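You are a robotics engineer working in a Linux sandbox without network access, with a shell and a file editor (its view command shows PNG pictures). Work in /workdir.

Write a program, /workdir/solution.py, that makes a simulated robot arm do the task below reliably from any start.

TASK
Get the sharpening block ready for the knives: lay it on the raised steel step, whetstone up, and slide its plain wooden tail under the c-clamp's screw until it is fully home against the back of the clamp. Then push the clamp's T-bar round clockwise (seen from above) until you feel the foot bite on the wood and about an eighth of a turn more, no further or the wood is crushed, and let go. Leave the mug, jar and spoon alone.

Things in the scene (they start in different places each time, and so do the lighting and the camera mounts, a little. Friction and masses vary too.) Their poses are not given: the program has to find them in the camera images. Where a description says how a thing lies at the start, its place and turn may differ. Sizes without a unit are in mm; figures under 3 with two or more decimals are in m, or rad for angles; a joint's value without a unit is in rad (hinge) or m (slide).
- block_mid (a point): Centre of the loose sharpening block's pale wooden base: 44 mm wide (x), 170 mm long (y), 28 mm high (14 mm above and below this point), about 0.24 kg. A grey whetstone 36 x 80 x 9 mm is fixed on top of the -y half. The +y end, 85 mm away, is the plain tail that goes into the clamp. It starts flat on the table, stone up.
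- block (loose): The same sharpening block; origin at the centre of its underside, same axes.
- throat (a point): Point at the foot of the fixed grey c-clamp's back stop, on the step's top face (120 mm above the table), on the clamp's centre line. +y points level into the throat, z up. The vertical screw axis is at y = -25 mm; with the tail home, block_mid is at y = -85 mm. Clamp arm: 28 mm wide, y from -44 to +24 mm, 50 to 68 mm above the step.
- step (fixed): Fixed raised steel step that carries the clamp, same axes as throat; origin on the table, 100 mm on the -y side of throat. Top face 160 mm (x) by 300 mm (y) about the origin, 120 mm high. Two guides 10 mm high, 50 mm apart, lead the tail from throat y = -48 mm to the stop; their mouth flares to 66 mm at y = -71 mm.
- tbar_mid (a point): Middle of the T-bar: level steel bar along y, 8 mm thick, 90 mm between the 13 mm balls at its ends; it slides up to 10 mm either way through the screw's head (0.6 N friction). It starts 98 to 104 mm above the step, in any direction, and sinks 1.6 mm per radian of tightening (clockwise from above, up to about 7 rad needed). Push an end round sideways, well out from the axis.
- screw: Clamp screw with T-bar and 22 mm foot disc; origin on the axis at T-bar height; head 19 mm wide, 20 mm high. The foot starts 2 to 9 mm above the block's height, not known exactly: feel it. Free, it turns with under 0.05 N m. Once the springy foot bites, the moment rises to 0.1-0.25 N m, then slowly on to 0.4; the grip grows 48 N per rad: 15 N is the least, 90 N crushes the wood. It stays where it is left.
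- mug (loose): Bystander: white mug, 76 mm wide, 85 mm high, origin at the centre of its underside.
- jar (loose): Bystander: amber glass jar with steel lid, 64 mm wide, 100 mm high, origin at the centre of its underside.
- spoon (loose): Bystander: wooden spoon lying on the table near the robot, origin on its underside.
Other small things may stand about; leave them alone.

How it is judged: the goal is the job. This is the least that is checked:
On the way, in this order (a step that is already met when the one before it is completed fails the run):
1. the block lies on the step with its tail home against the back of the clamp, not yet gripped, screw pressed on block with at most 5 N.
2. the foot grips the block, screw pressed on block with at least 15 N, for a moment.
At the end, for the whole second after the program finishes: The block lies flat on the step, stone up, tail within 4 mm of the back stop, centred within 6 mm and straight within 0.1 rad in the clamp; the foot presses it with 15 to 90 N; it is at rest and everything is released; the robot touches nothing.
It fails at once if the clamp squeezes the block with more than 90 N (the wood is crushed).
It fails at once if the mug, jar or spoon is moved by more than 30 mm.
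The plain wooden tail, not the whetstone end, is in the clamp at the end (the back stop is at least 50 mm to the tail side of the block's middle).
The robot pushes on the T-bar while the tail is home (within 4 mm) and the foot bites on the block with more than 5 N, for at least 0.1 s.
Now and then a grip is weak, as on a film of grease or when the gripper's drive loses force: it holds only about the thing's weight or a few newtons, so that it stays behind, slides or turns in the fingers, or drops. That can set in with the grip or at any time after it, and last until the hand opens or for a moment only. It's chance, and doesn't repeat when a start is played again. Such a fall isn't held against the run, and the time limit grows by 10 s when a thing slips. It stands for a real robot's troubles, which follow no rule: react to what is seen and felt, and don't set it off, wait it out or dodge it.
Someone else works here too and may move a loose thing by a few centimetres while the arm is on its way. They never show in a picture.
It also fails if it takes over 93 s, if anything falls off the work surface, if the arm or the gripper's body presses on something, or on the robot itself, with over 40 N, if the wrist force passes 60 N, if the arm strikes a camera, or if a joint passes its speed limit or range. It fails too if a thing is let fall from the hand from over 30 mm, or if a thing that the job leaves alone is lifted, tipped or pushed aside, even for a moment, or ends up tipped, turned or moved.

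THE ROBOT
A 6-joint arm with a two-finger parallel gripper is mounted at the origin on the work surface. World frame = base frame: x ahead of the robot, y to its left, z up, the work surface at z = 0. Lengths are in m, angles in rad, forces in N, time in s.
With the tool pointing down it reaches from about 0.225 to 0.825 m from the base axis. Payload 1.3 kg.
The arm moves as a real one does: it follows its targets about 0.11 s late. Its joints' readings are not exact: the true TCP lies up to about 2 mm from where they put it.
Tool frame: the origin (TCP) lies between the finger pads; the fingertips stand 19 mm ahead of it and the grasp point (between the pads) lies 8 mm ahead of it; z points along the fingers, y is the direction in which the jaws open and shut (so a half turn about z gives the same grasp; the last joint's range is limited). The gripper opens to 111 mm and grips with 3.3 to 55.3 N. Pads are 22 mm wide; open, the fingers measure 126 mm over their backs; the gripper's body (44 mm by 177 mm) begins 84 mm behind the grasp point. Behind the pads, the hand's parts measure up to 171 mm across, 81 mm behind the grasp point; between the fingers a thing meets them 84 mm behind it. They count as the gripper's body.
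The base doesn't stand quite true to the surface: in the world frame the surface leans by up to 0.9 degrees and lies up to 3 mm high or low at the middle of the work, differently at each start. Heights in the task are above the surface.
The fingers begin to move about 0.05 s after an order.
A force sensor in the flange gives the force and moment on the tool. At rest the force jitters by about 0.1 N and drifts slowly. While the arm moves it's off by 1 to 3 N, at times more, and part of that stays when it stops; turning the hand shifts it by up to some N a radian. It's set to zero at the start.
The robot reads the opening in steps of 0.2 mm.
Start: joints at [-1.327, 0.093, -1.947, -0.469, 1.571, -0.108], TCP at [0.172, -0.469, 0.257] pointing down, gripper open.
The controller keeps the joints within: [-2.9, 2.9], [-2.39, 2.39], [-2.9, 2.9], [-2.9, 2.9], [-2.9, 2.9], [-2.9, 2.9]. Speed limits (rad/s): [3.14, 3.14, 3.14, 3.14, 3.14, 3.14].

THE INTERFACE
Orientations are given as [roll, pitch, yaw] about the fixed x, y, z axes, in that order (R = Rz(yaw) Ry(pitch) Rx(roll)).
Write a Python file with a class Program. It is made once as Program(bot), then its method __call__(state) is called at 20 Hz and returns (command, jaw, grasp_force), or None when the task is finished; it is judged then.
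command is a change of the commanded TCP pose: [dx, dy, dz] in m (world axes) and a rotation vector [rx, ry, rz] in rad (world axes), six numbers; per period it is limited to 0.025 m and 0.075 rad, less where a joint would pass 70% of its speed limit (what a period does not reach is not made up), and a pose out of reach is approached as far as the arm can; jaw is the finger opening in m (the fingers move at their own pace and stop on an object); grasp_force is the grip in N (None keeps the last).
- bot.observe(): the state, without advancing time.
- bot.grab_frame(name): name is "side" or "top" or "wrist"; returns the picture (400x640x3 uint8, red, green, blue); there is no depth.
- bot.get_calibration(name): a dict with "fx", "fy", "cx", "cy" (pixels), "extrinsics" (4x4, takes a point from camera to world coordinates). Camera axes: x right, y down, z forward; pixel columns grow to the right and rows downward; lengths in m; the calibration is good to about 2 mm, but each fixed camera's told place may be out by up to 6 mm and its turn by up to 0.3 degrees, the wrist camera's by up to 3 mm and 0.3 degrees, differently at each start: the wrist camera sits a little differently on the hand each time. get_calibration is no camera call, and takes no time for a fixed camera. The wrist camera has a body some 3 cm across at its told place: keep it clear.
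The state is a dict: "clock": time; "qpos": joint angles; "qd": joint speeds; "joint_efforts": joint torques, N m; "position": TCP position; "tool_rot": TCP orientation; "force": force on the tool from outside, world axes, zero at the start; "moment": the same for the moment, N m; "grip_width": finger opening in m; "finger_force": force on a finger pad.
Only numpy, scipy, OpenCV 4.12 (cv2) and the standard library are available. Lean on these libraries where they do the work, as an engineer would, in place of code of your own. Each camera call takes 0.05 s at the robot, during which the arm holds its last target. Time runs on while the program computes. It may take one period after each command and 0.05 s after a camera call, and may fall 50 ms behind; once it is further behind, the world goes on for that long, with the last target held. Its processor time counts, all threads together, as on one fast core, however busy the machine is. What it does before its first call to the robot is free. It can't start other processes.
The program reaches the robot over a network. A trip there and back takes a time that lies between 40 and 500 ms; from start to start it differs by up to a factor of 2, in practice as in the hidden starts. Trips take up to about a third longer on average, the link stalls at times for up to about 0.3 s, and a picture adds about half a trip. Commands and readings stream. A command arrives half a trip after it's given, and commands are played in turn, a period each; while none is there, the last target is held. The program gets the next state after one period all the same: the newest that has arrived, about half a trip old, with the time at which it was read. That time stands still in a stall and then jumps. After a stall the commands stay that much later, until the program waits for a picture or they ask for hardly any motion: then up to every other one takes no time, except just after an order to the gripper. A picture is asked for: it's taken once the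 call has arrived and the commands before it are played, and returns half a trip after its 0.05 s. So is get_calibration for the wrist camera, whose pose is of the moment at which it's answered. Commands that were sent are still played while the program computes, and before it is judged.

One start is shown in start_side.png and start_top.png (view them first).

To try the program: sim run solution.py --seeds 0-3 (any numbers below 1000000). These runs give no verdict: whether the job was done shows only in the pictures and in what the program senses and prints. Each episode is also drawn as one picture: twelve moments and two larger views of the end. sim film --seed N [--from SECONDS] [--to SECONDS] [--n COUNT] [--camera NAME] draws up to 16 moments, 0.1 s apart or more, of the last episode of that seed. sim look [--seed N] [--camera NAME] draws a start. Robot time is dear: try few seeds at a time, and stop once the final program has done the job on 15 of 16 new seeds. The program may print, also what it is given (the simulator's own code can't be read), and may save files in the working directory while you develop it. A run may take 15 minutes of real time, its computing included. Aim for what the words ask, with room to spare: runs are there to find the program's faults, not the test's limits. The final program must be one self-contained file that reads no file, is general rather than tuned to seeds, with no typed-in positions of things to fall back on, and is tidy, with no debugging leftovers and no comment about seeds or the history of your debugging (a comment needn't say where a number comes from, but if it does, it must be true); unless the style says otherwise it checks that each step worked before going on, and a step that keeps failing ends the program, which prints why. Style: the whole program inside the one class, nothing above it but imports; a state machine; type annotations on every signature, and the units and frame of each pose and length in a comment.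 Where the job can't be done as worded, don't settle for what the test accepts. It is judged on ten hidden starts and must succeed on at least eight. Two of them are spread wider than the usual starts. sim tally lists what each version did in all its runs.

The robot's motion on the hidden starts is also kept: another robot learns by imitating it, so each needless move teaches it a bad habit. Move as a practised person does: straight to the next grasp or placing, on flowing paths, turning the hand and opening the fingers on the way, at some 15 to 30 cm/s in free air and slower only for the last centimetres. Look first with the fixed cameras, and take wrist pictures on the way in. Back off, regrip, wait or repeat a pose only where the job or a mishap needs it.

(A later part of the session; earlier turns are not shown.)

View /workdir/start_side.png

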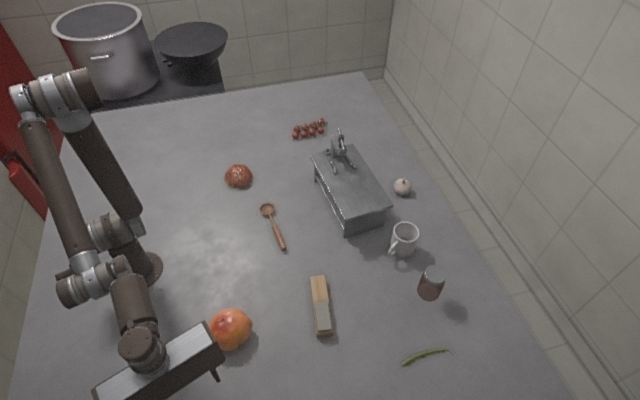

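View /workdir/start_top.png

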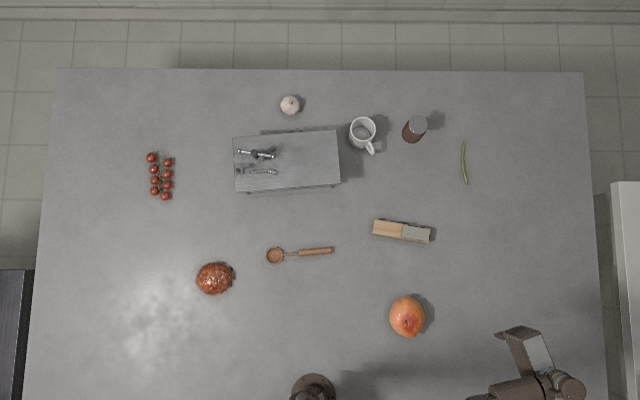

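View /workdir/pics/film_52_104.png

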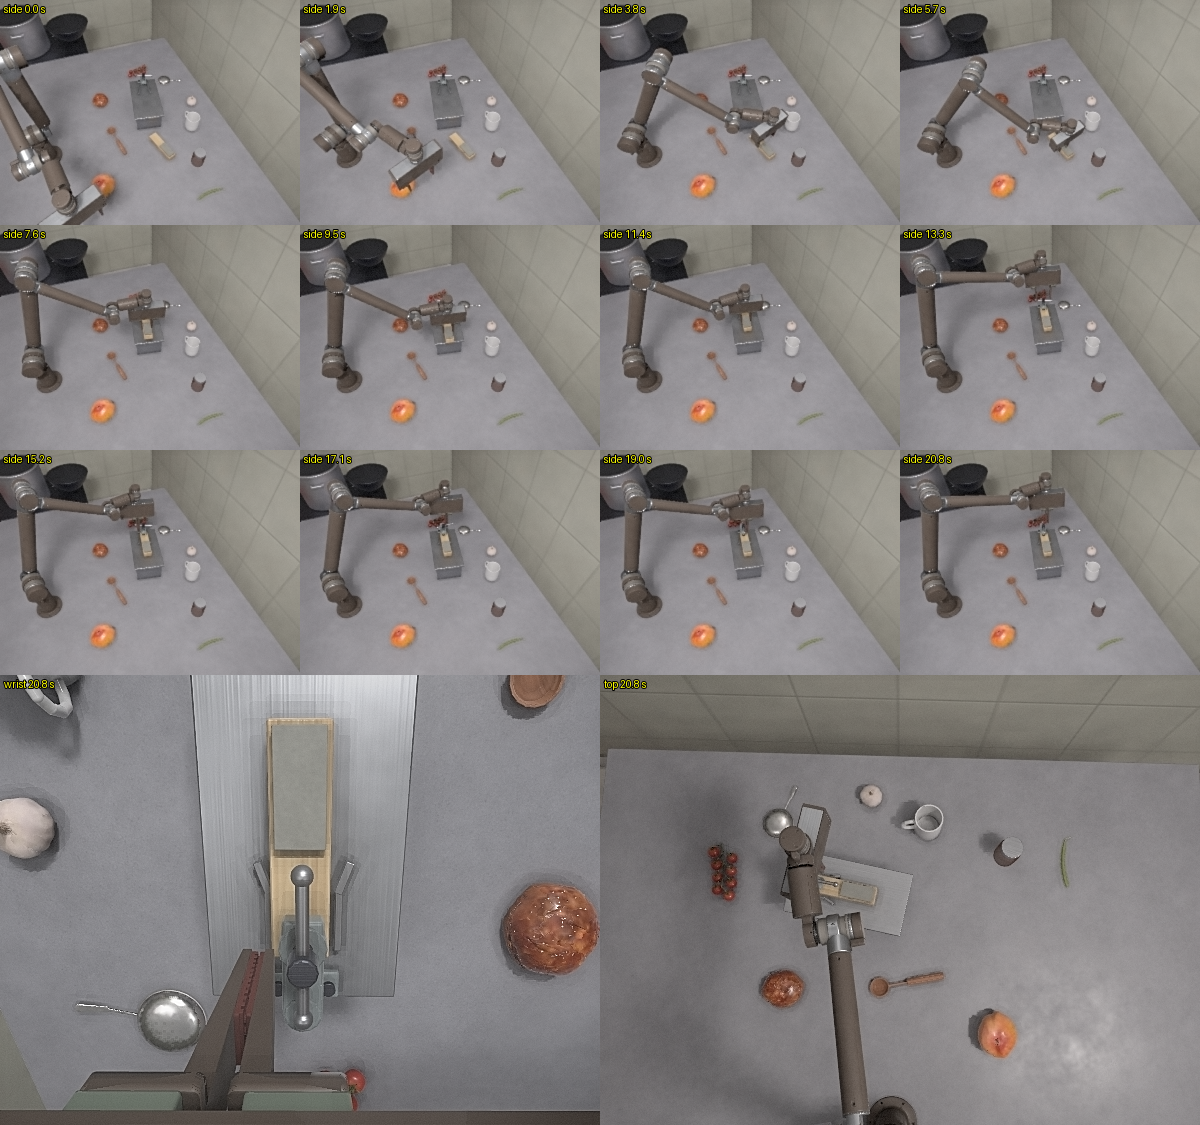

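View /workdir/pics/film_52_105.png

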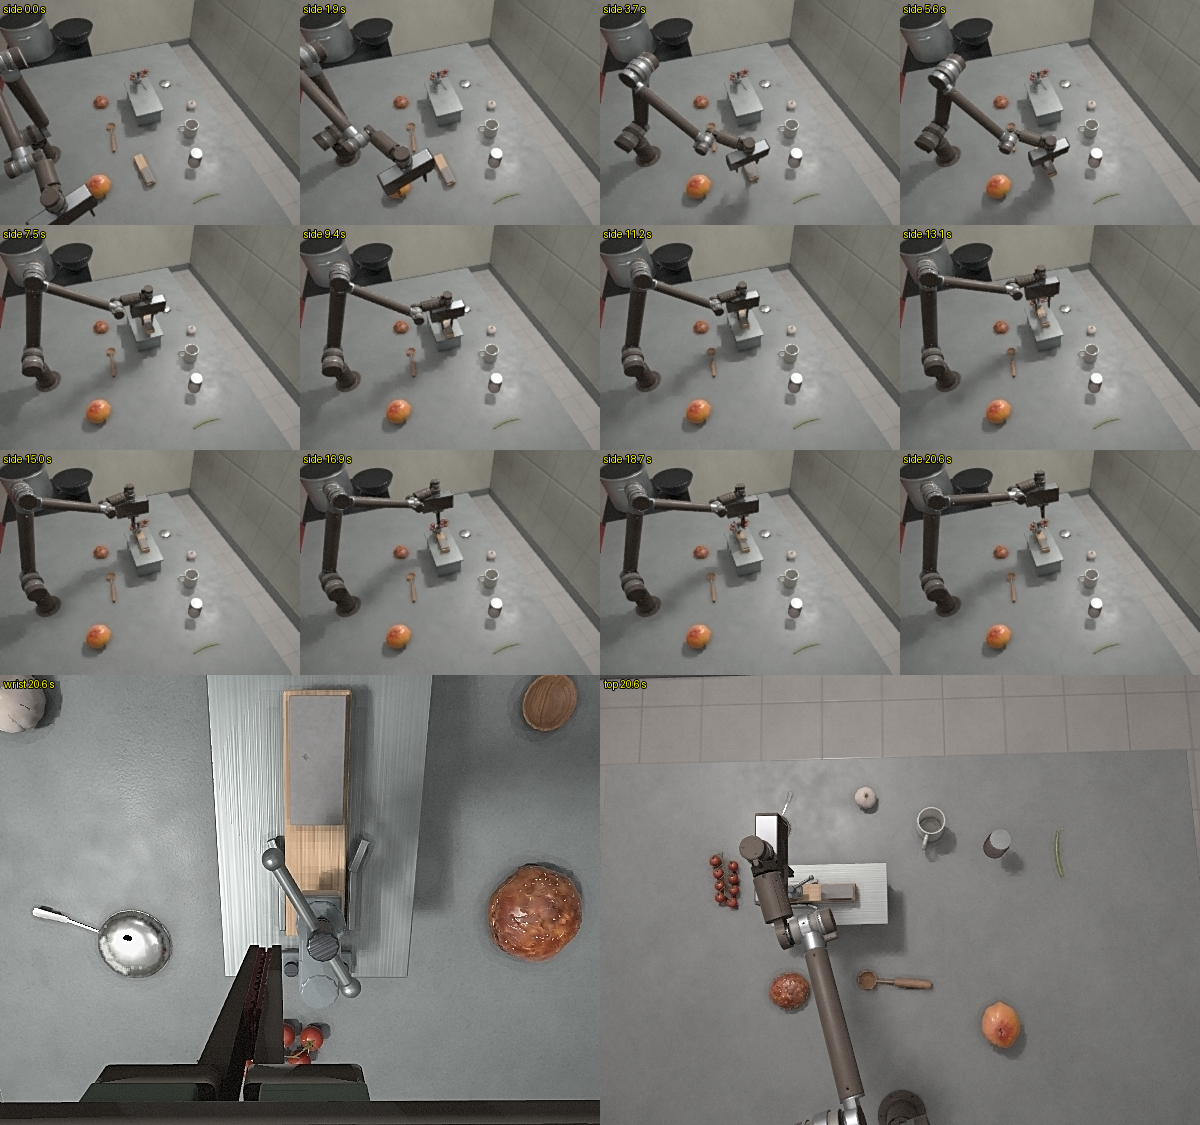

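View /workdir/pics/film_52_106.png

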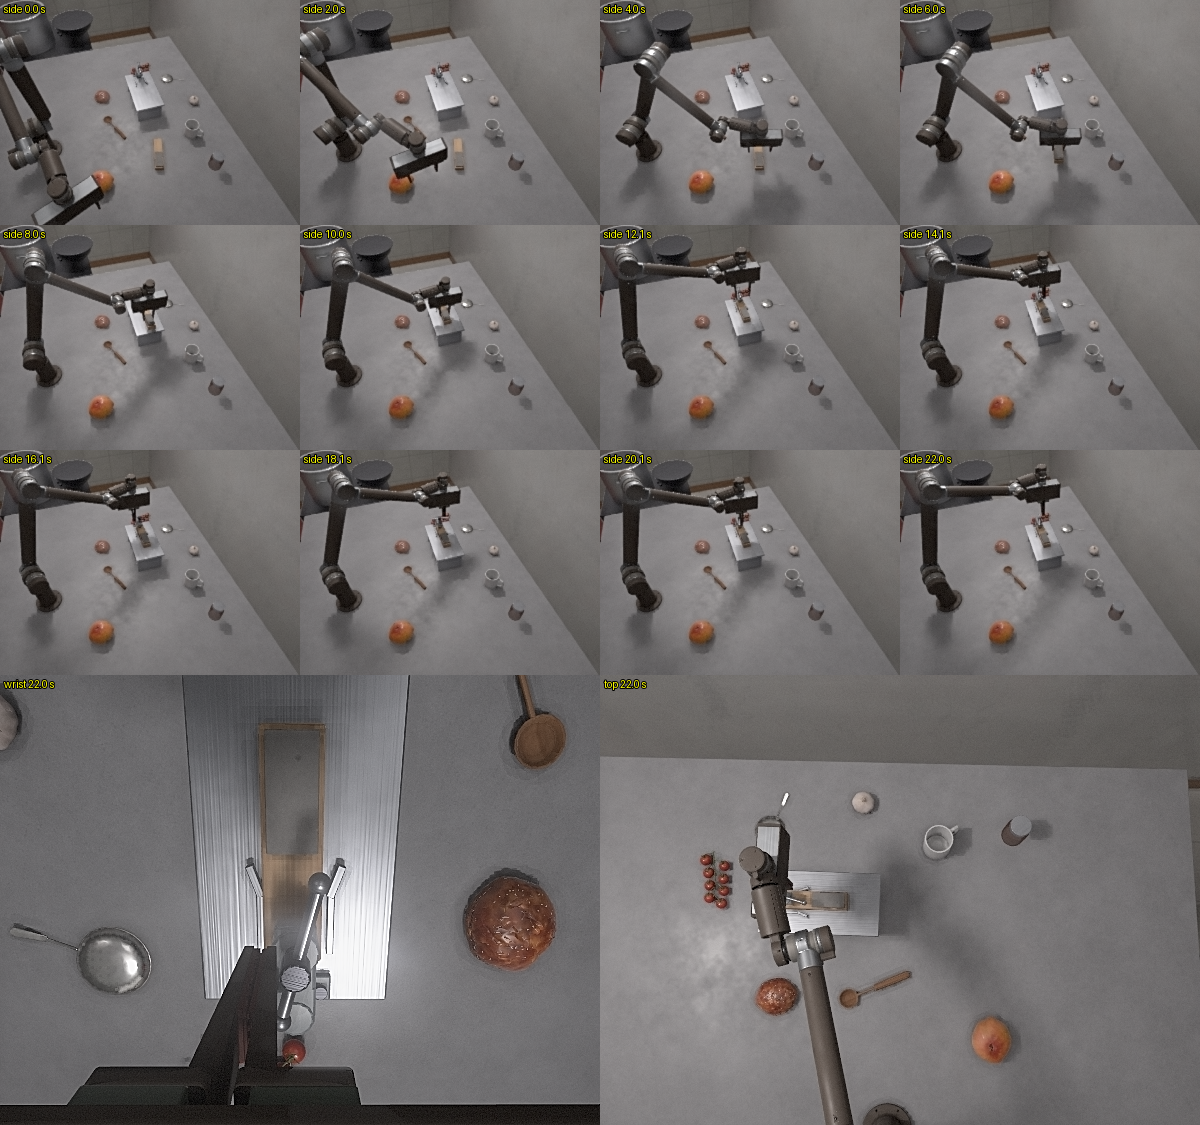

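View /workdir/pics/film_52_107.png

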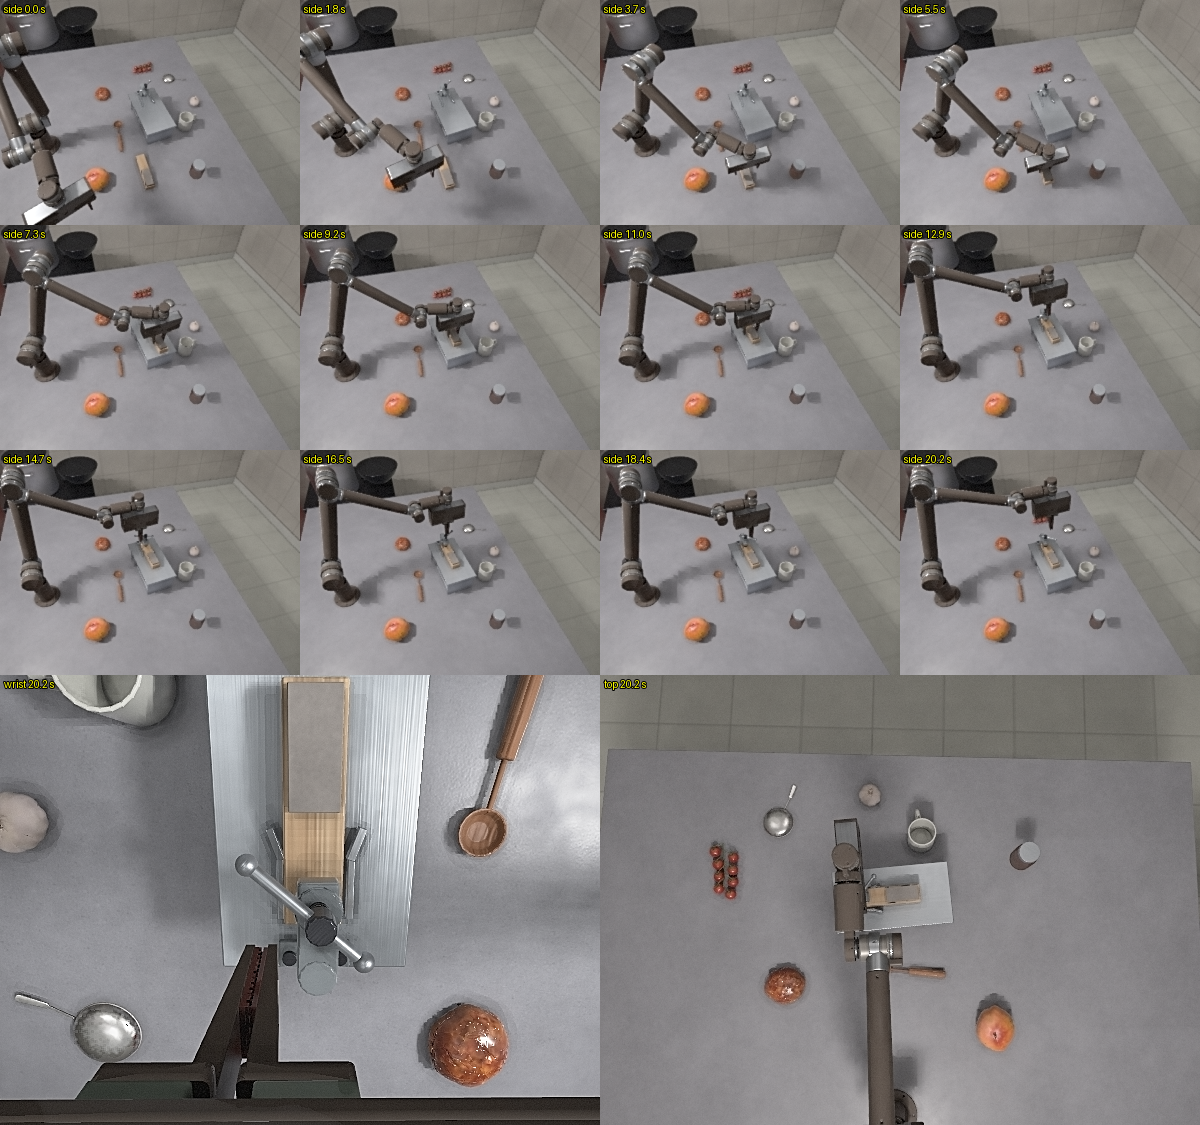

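```bash
cd /workdir && sim run solution.py --seeds 108-111
```

```text
seed 108: ran (20.66 s, 0.59 s of it while the program computed)
  peaks (forces smoothed over 0.04 s; joint_speed as a share of its limit): {'wrist_N': 12.74, 'joint_speed': 0.29}; upsets: ['block was moved 27 mm at 2.0 s']
  printed:
    The foot bit after 5.1 rad and was tightened by an eighth of a turn.
seed 109: ran (20.11 s, 0.59 s of it while the program computed)
  peaks (forces smoothed over 0.04 s; joint_speed as a share of its limit): {'wrist_N': 8.98, 'joint_speed': 0.32}
  printed:
    The foot bit after 4.0 rad and was tightened by an eighth of a turn.
seed 110: ran (19.12 s, 0.59 s of it while the program computed)
  peaks (forces smoothed over 0.04 s; joint_speed as a share of its limit): {'wrist_N': 11.95, 'joint_speed': 0.28}
  printed:
    The foot bit after 2.3 rad and was tightened by an eighth of a turn.
seed 111: ran (19.62 s, 0.53 s of it while the program computed)
  peaks (forces smoothed over 0.04 s; joint_speed as a share of its limit): {'wrist_N': 9.74, 'joint_speed': 0.28}
  printed:
    The foot bit after 2.5 rad and was tightened by an eighth of a turn.
seed 108 drawn, picture: /workdir/pics/film_56_108.png
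seed 109 drawn, picture: /workdir/pics/film_56_109.png
seed 110 drawn, picture: /workdir/pics/film_56_110.png
seed 111 drawn, picture: /workdir/pics/film_56_111.png
4 run
```

View /workdir/pics/film_56_108.png

View /workdir/pics/film_56_109.png

View /workdir/pics/film_56_110.png

View /workdir/pics/film_56_111.png

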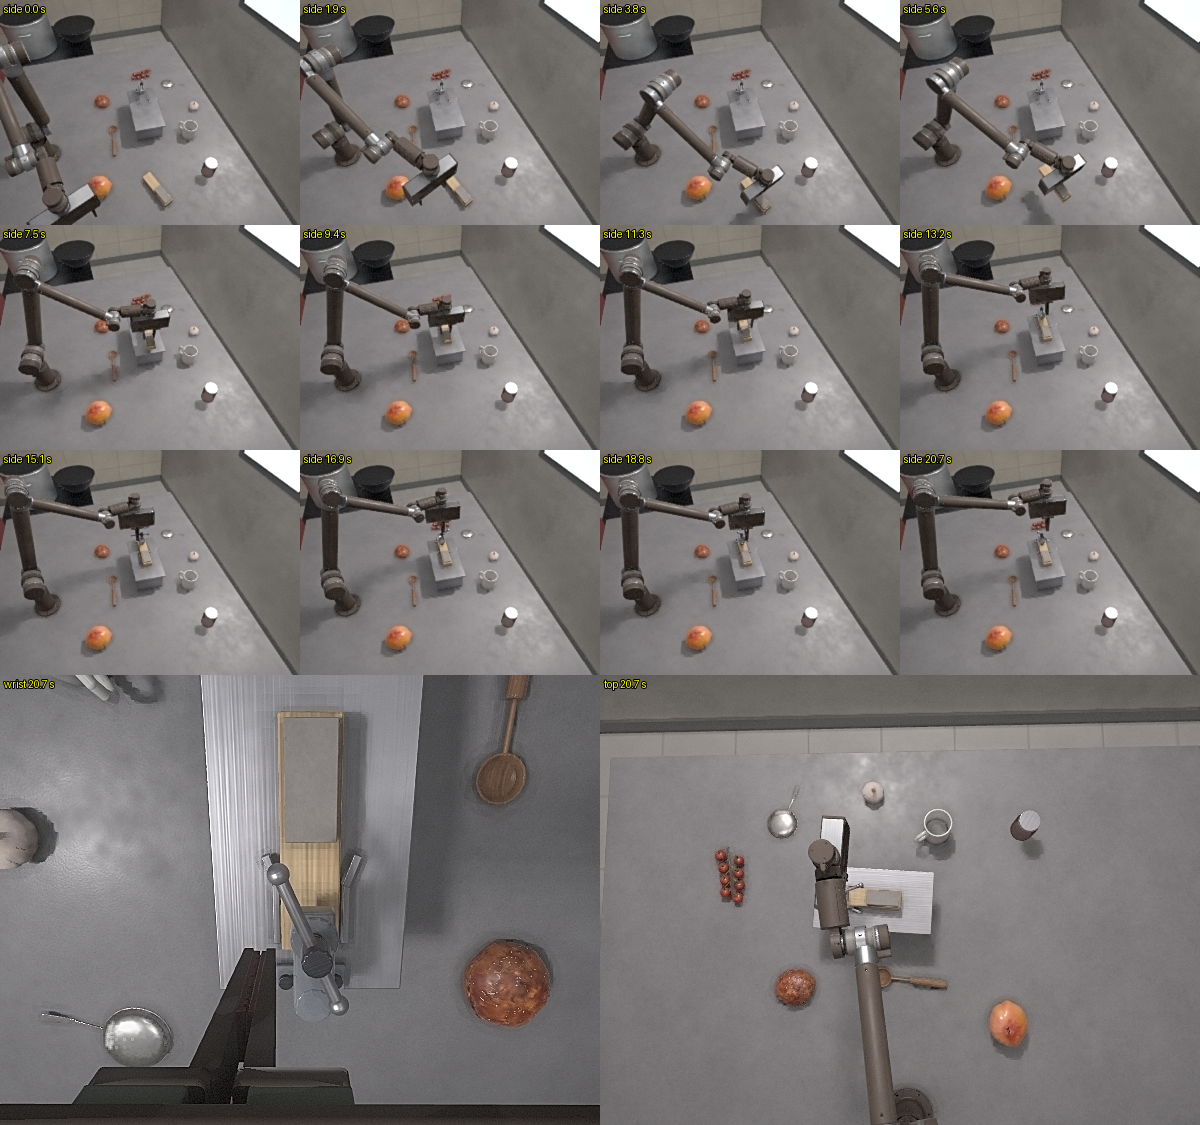

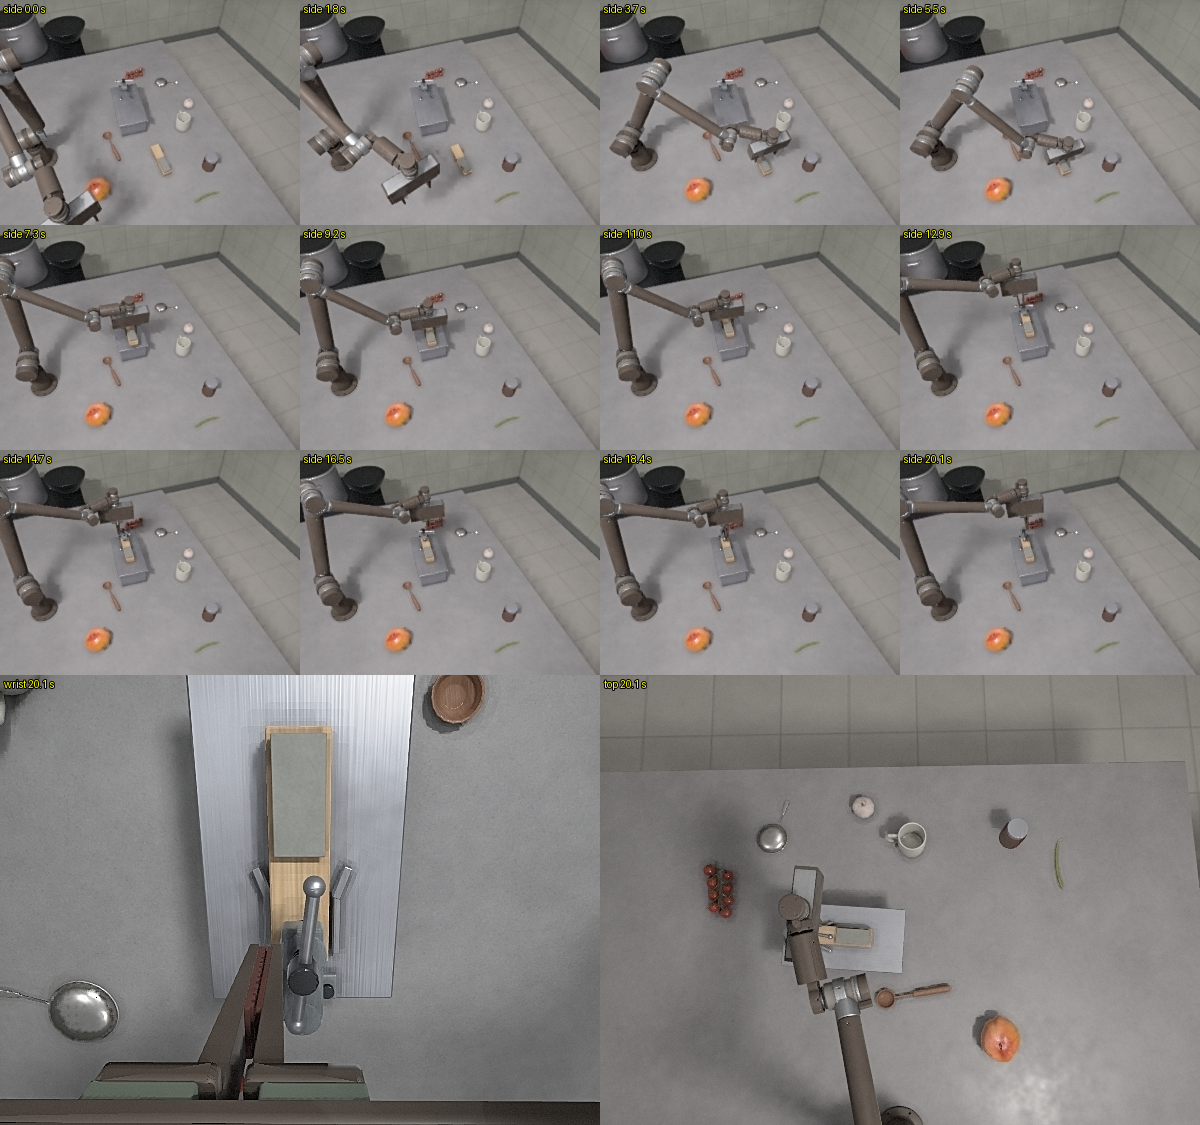

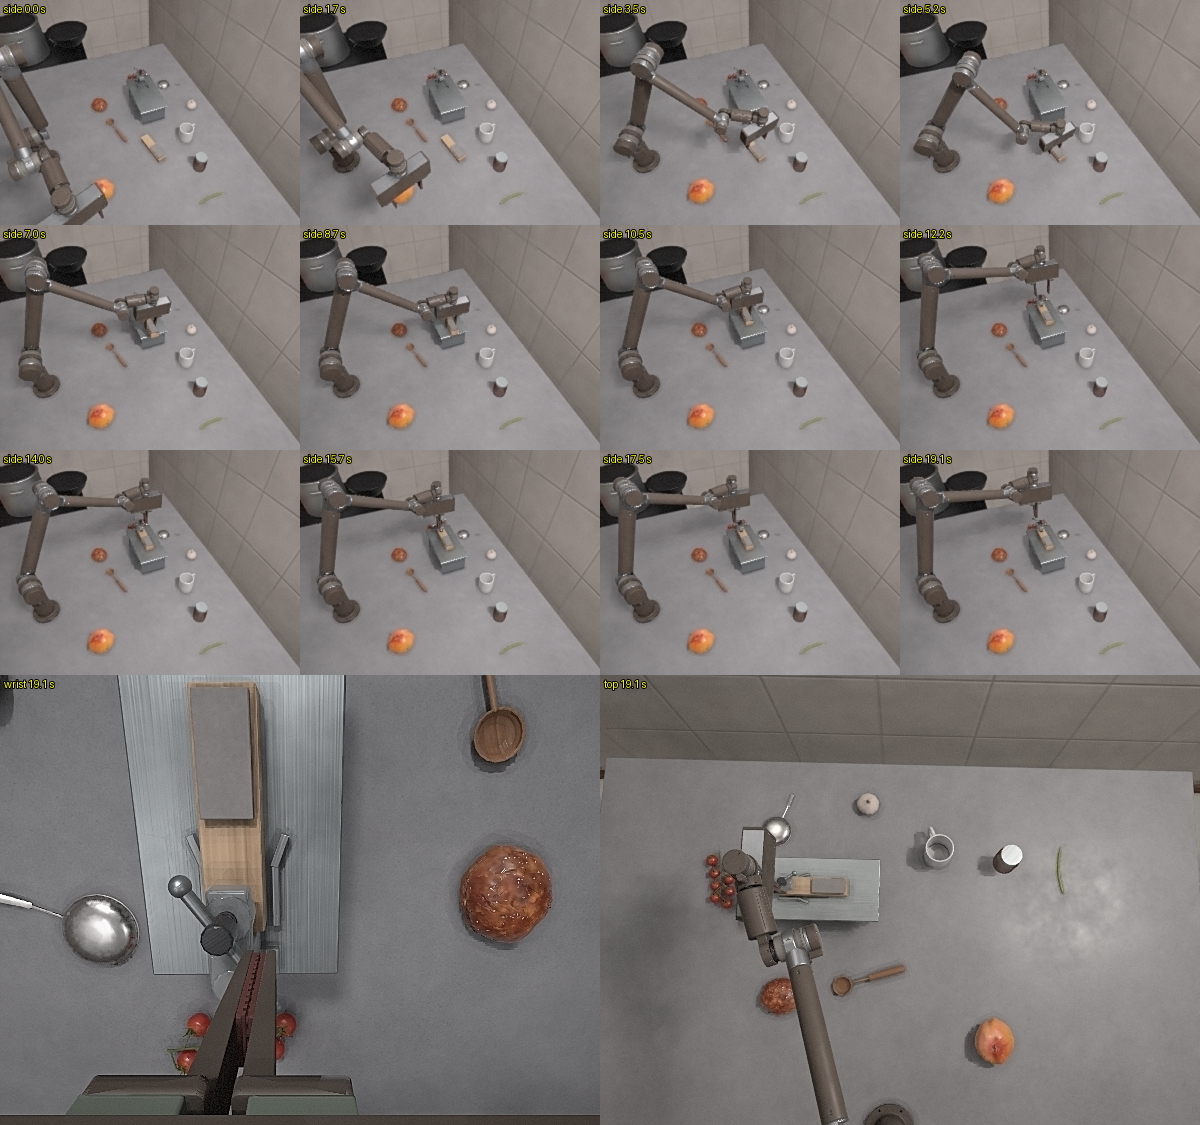

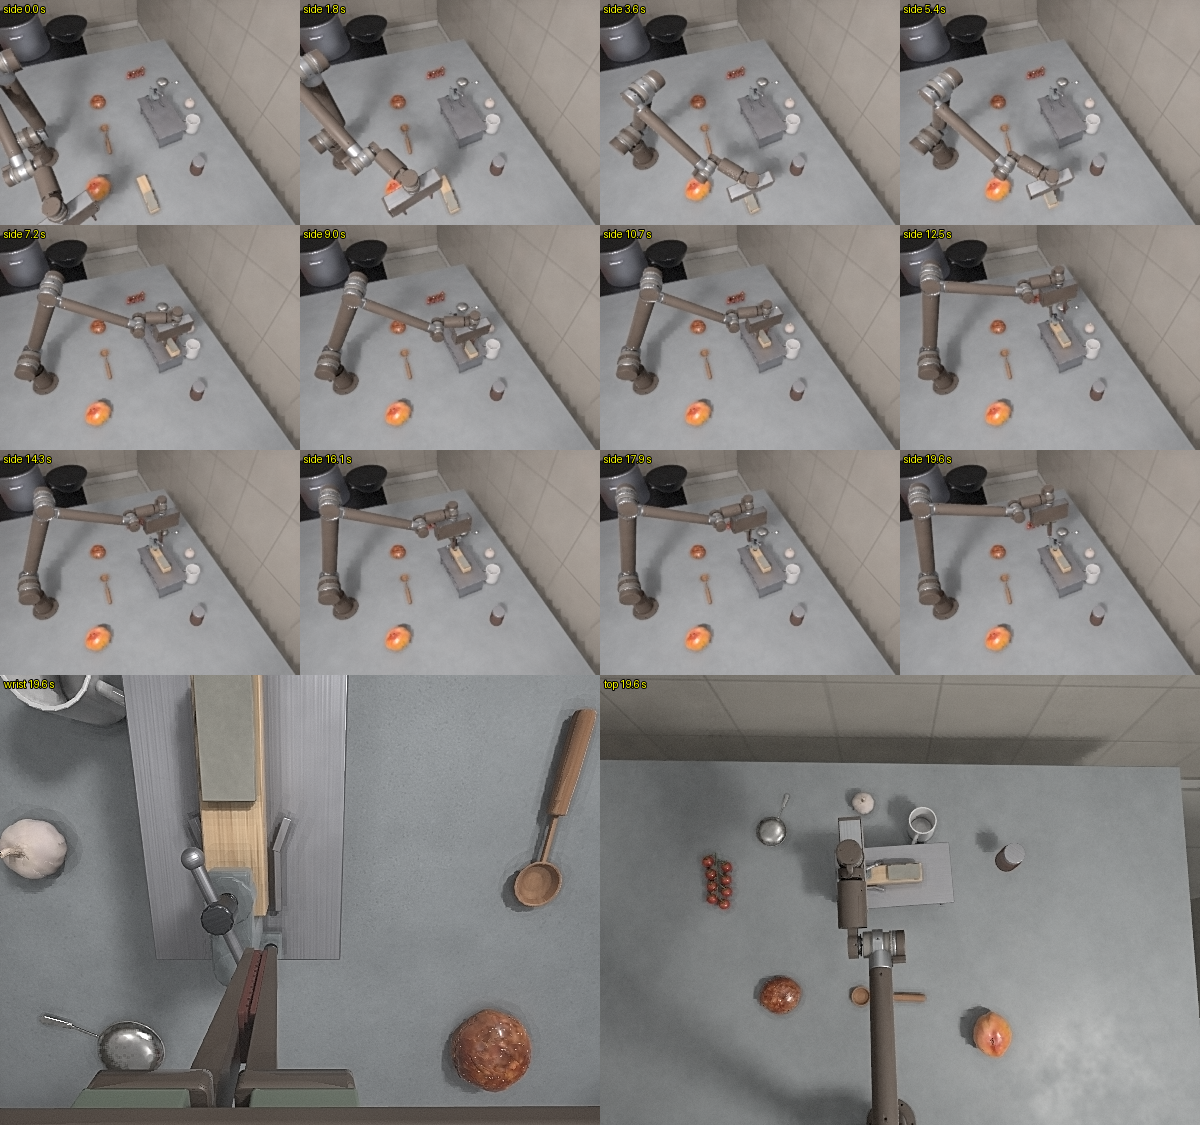

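```bash
cd /workdir && sim run solution.py --seeds 112-115
```

```text
seed 112: ran (21.24 s, 0.53 s of it while the program computed)
  peaks (forces smoothed over 0.04 s; joint_speed as a share of its limit): {'wrist_N': 13.95, 'joint_speed': 0.32}
  printed:
    The foot bit after 5.2 rad and was tightened by an eighth of a turn.
seed 113: ran (20.31 s, 0.61 s of it while the program computed)
  peaks (forces smoothed over 0.04 s; joint_speed as a share of its limit): {'wrist_N': 10.64, 'joint_speed': 0.28}
  printed:
    The foot bit after 3.0 rad and was tightened by an eighth of a turn.
seed 114: ran (19.73 s, 0.58 s of it while the program computed)
  peaks (forces smoothed over 0.04 s; joint_speed as a share of its limit): {'wrist_N': 11.13, 'joint_speed': 0.29}
  printed:
    The foot bit after 2.9 rad and was tightened by an eighth of a turn.
seed 115: ran (21.07 s, 0.55 s of it while the program computed)
  peaks (forces smoothed over 0.04 s; joint_speed as a share of its limit): {'wrist_N': 17.48, 'joint_speed': 0.28}
  printed:
    The foot bit after 4.5 rad and was tightened by an eighth of a turn.
seed 112 drawn, picture: /workdir/pics/film_60_112.png
seed 113 drawn, picture: /workdir/pics/film_60_113.png
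seed 114 drawn, picture: /workdir/pics/film_60_114.png
seed 115 drawn, picture: /workdir/pics/film_60_115.png
4 run
```

View /workdir/pics/film_60_112.png

View /workdir/pics/film_60_113.png

View /workdir/pics/film_60_114.png

View /workdir/pics/film_60_115.png

```bash
cd /workdir && sim tally; grep -n -i "seed\|debug\|open(" solution.py
```

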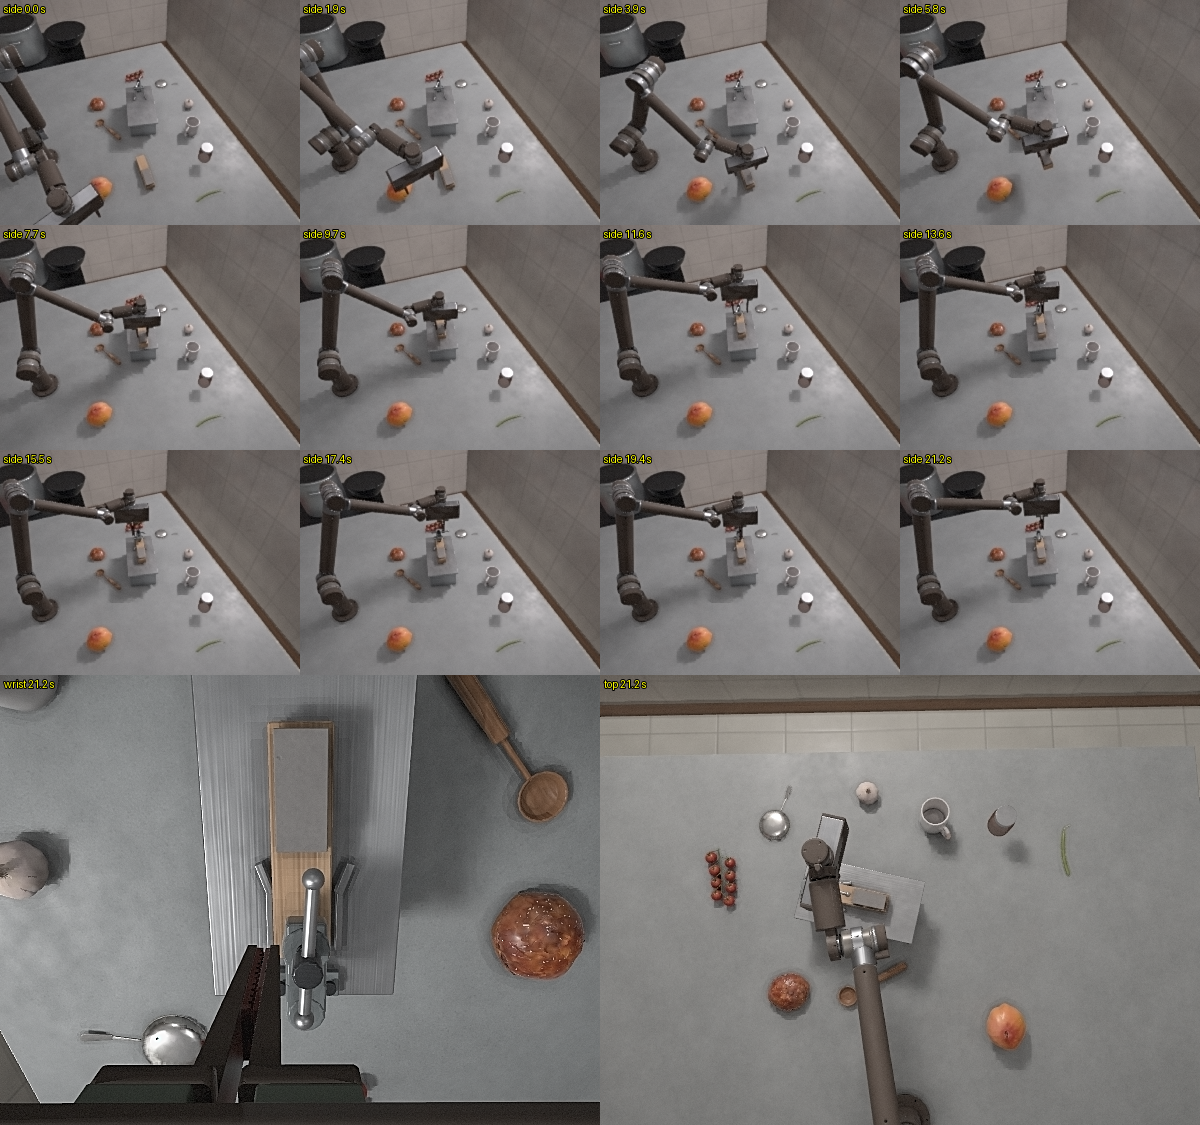

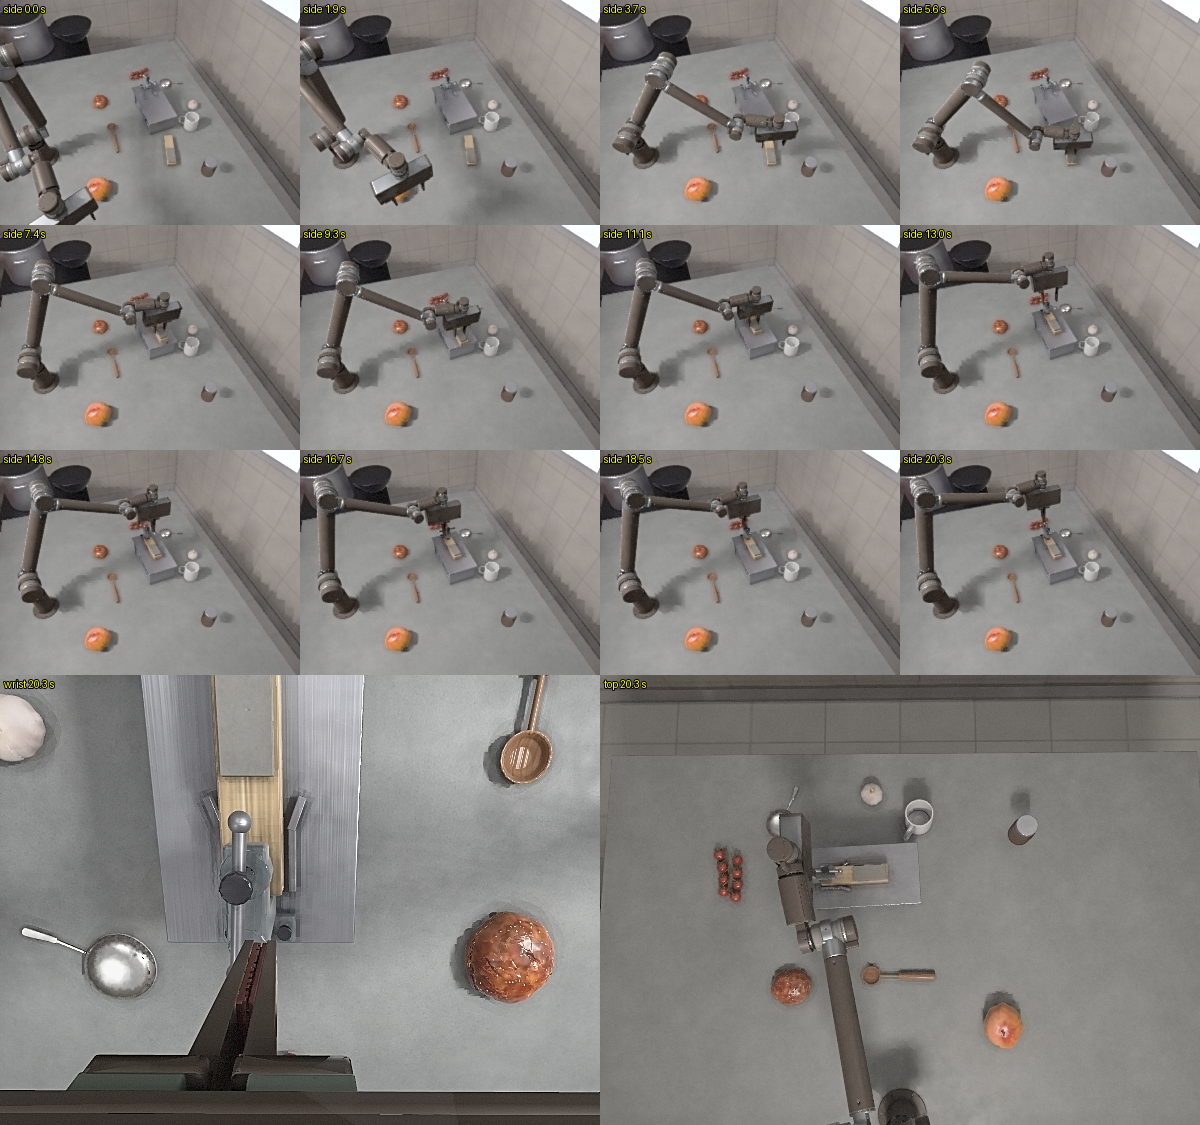

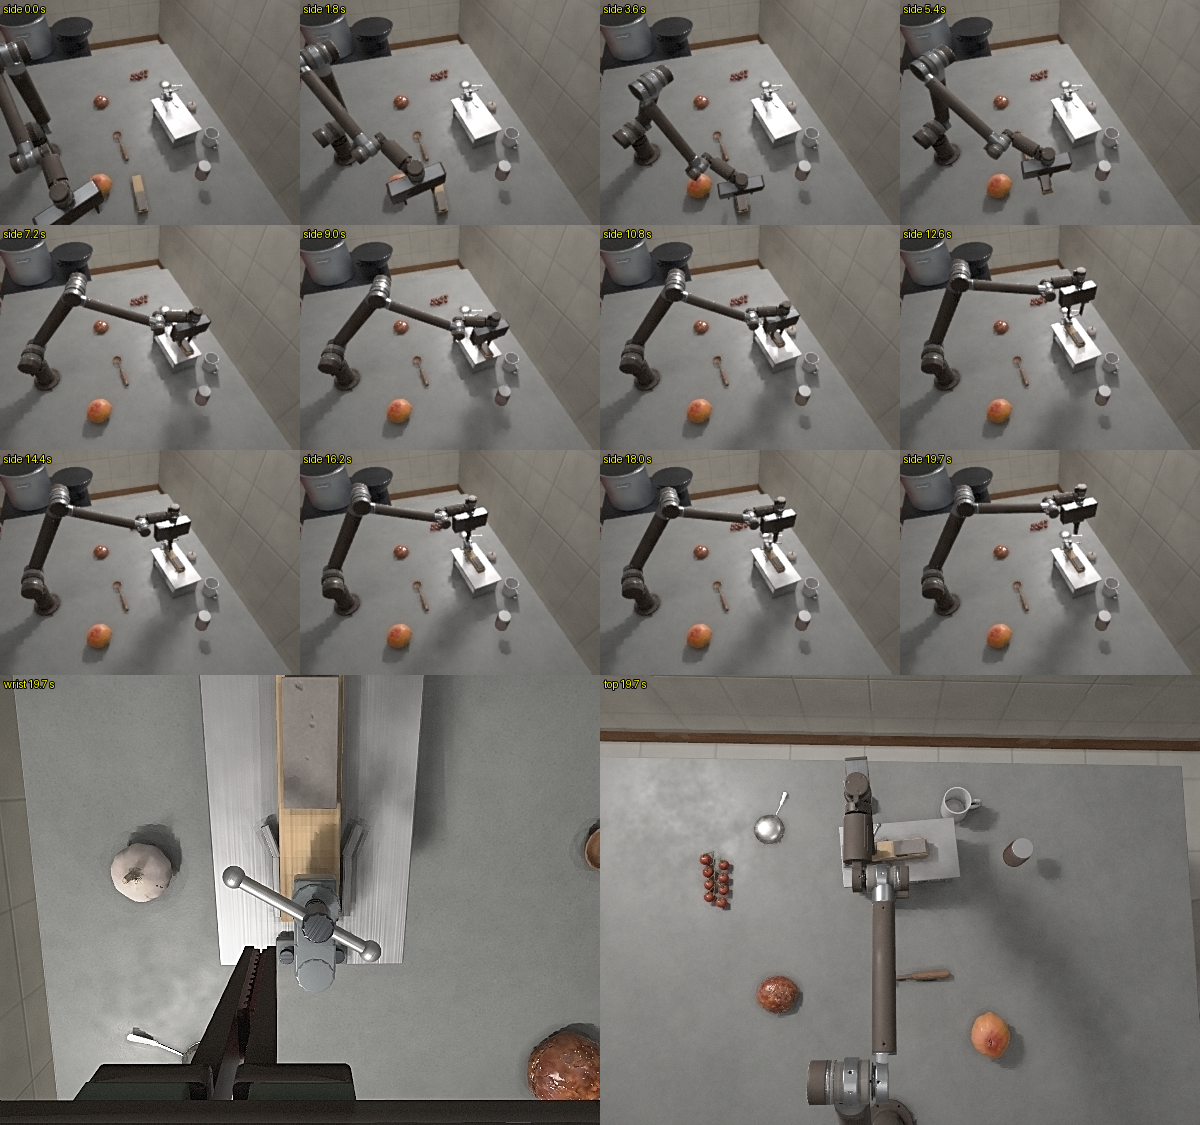

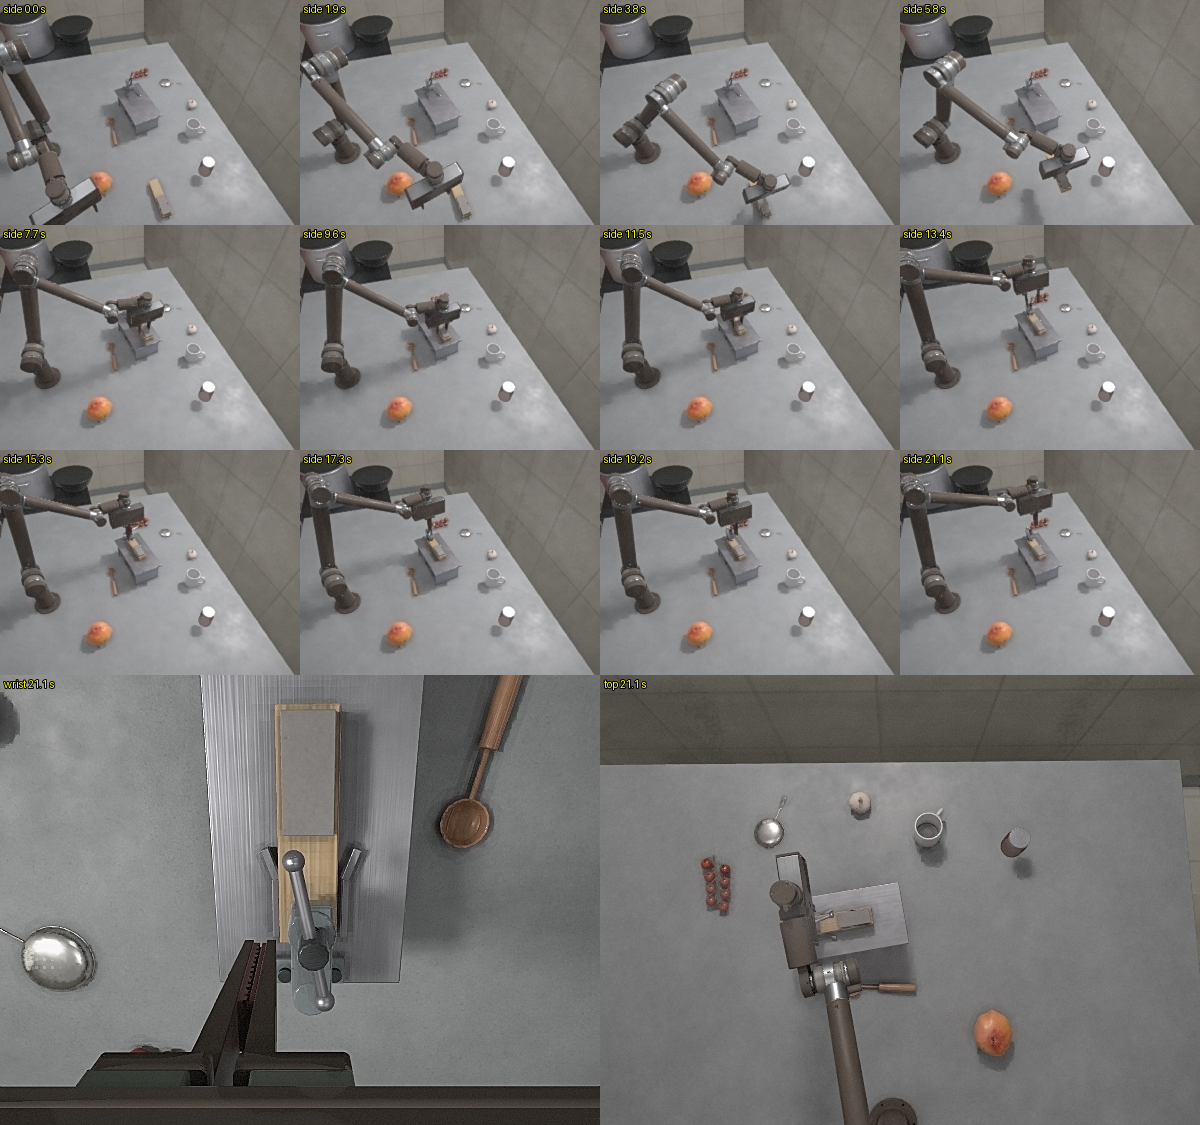

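```text
version 1, dev/cap.py: 22 runs, on seeds 0-19; peak wrist force 2 N, highest fall 0 mm, largest shift of a thing to be left alone 0 mm
version 2, dev/ex1.py: 1 runs, on seeds 2; peak wrist force 8 N, highest fall 0 mm, largest shift of a thing to be left alone 0 mm
version 3, dev/run.py: 1 runs, on seeds 0; peak wrist force 24 N, highest fall 0 mm, largest shift of a thing to be left alone 0 mm
version 4, dev/run.py: 5 runs, on seeds 1-5; peak wrist force 15 N, highest fall 0 mm, largest shift of a thing to be left alone 0 mm
version 5, dev/run.py: 4 runs, on seeds 7,9,13-14; peak wrist force 17 N, highest fall 0 mm, largest shift of a thing to be left alone 0 mm
version 6, dev/run.py: 4 runs, on seeds 20-23; peak wrist force 15 N, highest fall 120 mm, largest shift of a thing to be left alone 0 mm
version 7, dev/run.py: 3 runs, on seeds 20,24-25; peak wrist force 12 N, highest fall 121 mm, largest shift of a thing to be left alone 0 mm
version 8, dev/run.py: 1 runs, on seeds 20; peak wrist force 7 N, highest fall 23 mm, largest shift of a thing to be left alone 0 mm
version 9, dev/run.py: 1 runs, on seeds 26; peak wrist force 8 N, highest fall 0 mm, largest shift of a thing to be left alone 0 mm
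version 10, dev/run.py: 1 runs, on seeds 27; peak wrist force 5 N, highest fall 0 mm, largest shift of a thing to be left alone 0 mm
version 11, solution.py as it stands: 16 runs, on seeds 100-115; peak wrist force 18 N, highest fall 0 mm, largest shift of a thing to be left alone 0 mm
version 12, dev/run.py: 1 runs, on seeds 100; peak wrist force 14 N, highest fall 0 mm, largest shift of a thing to be left alone 0 mm
```

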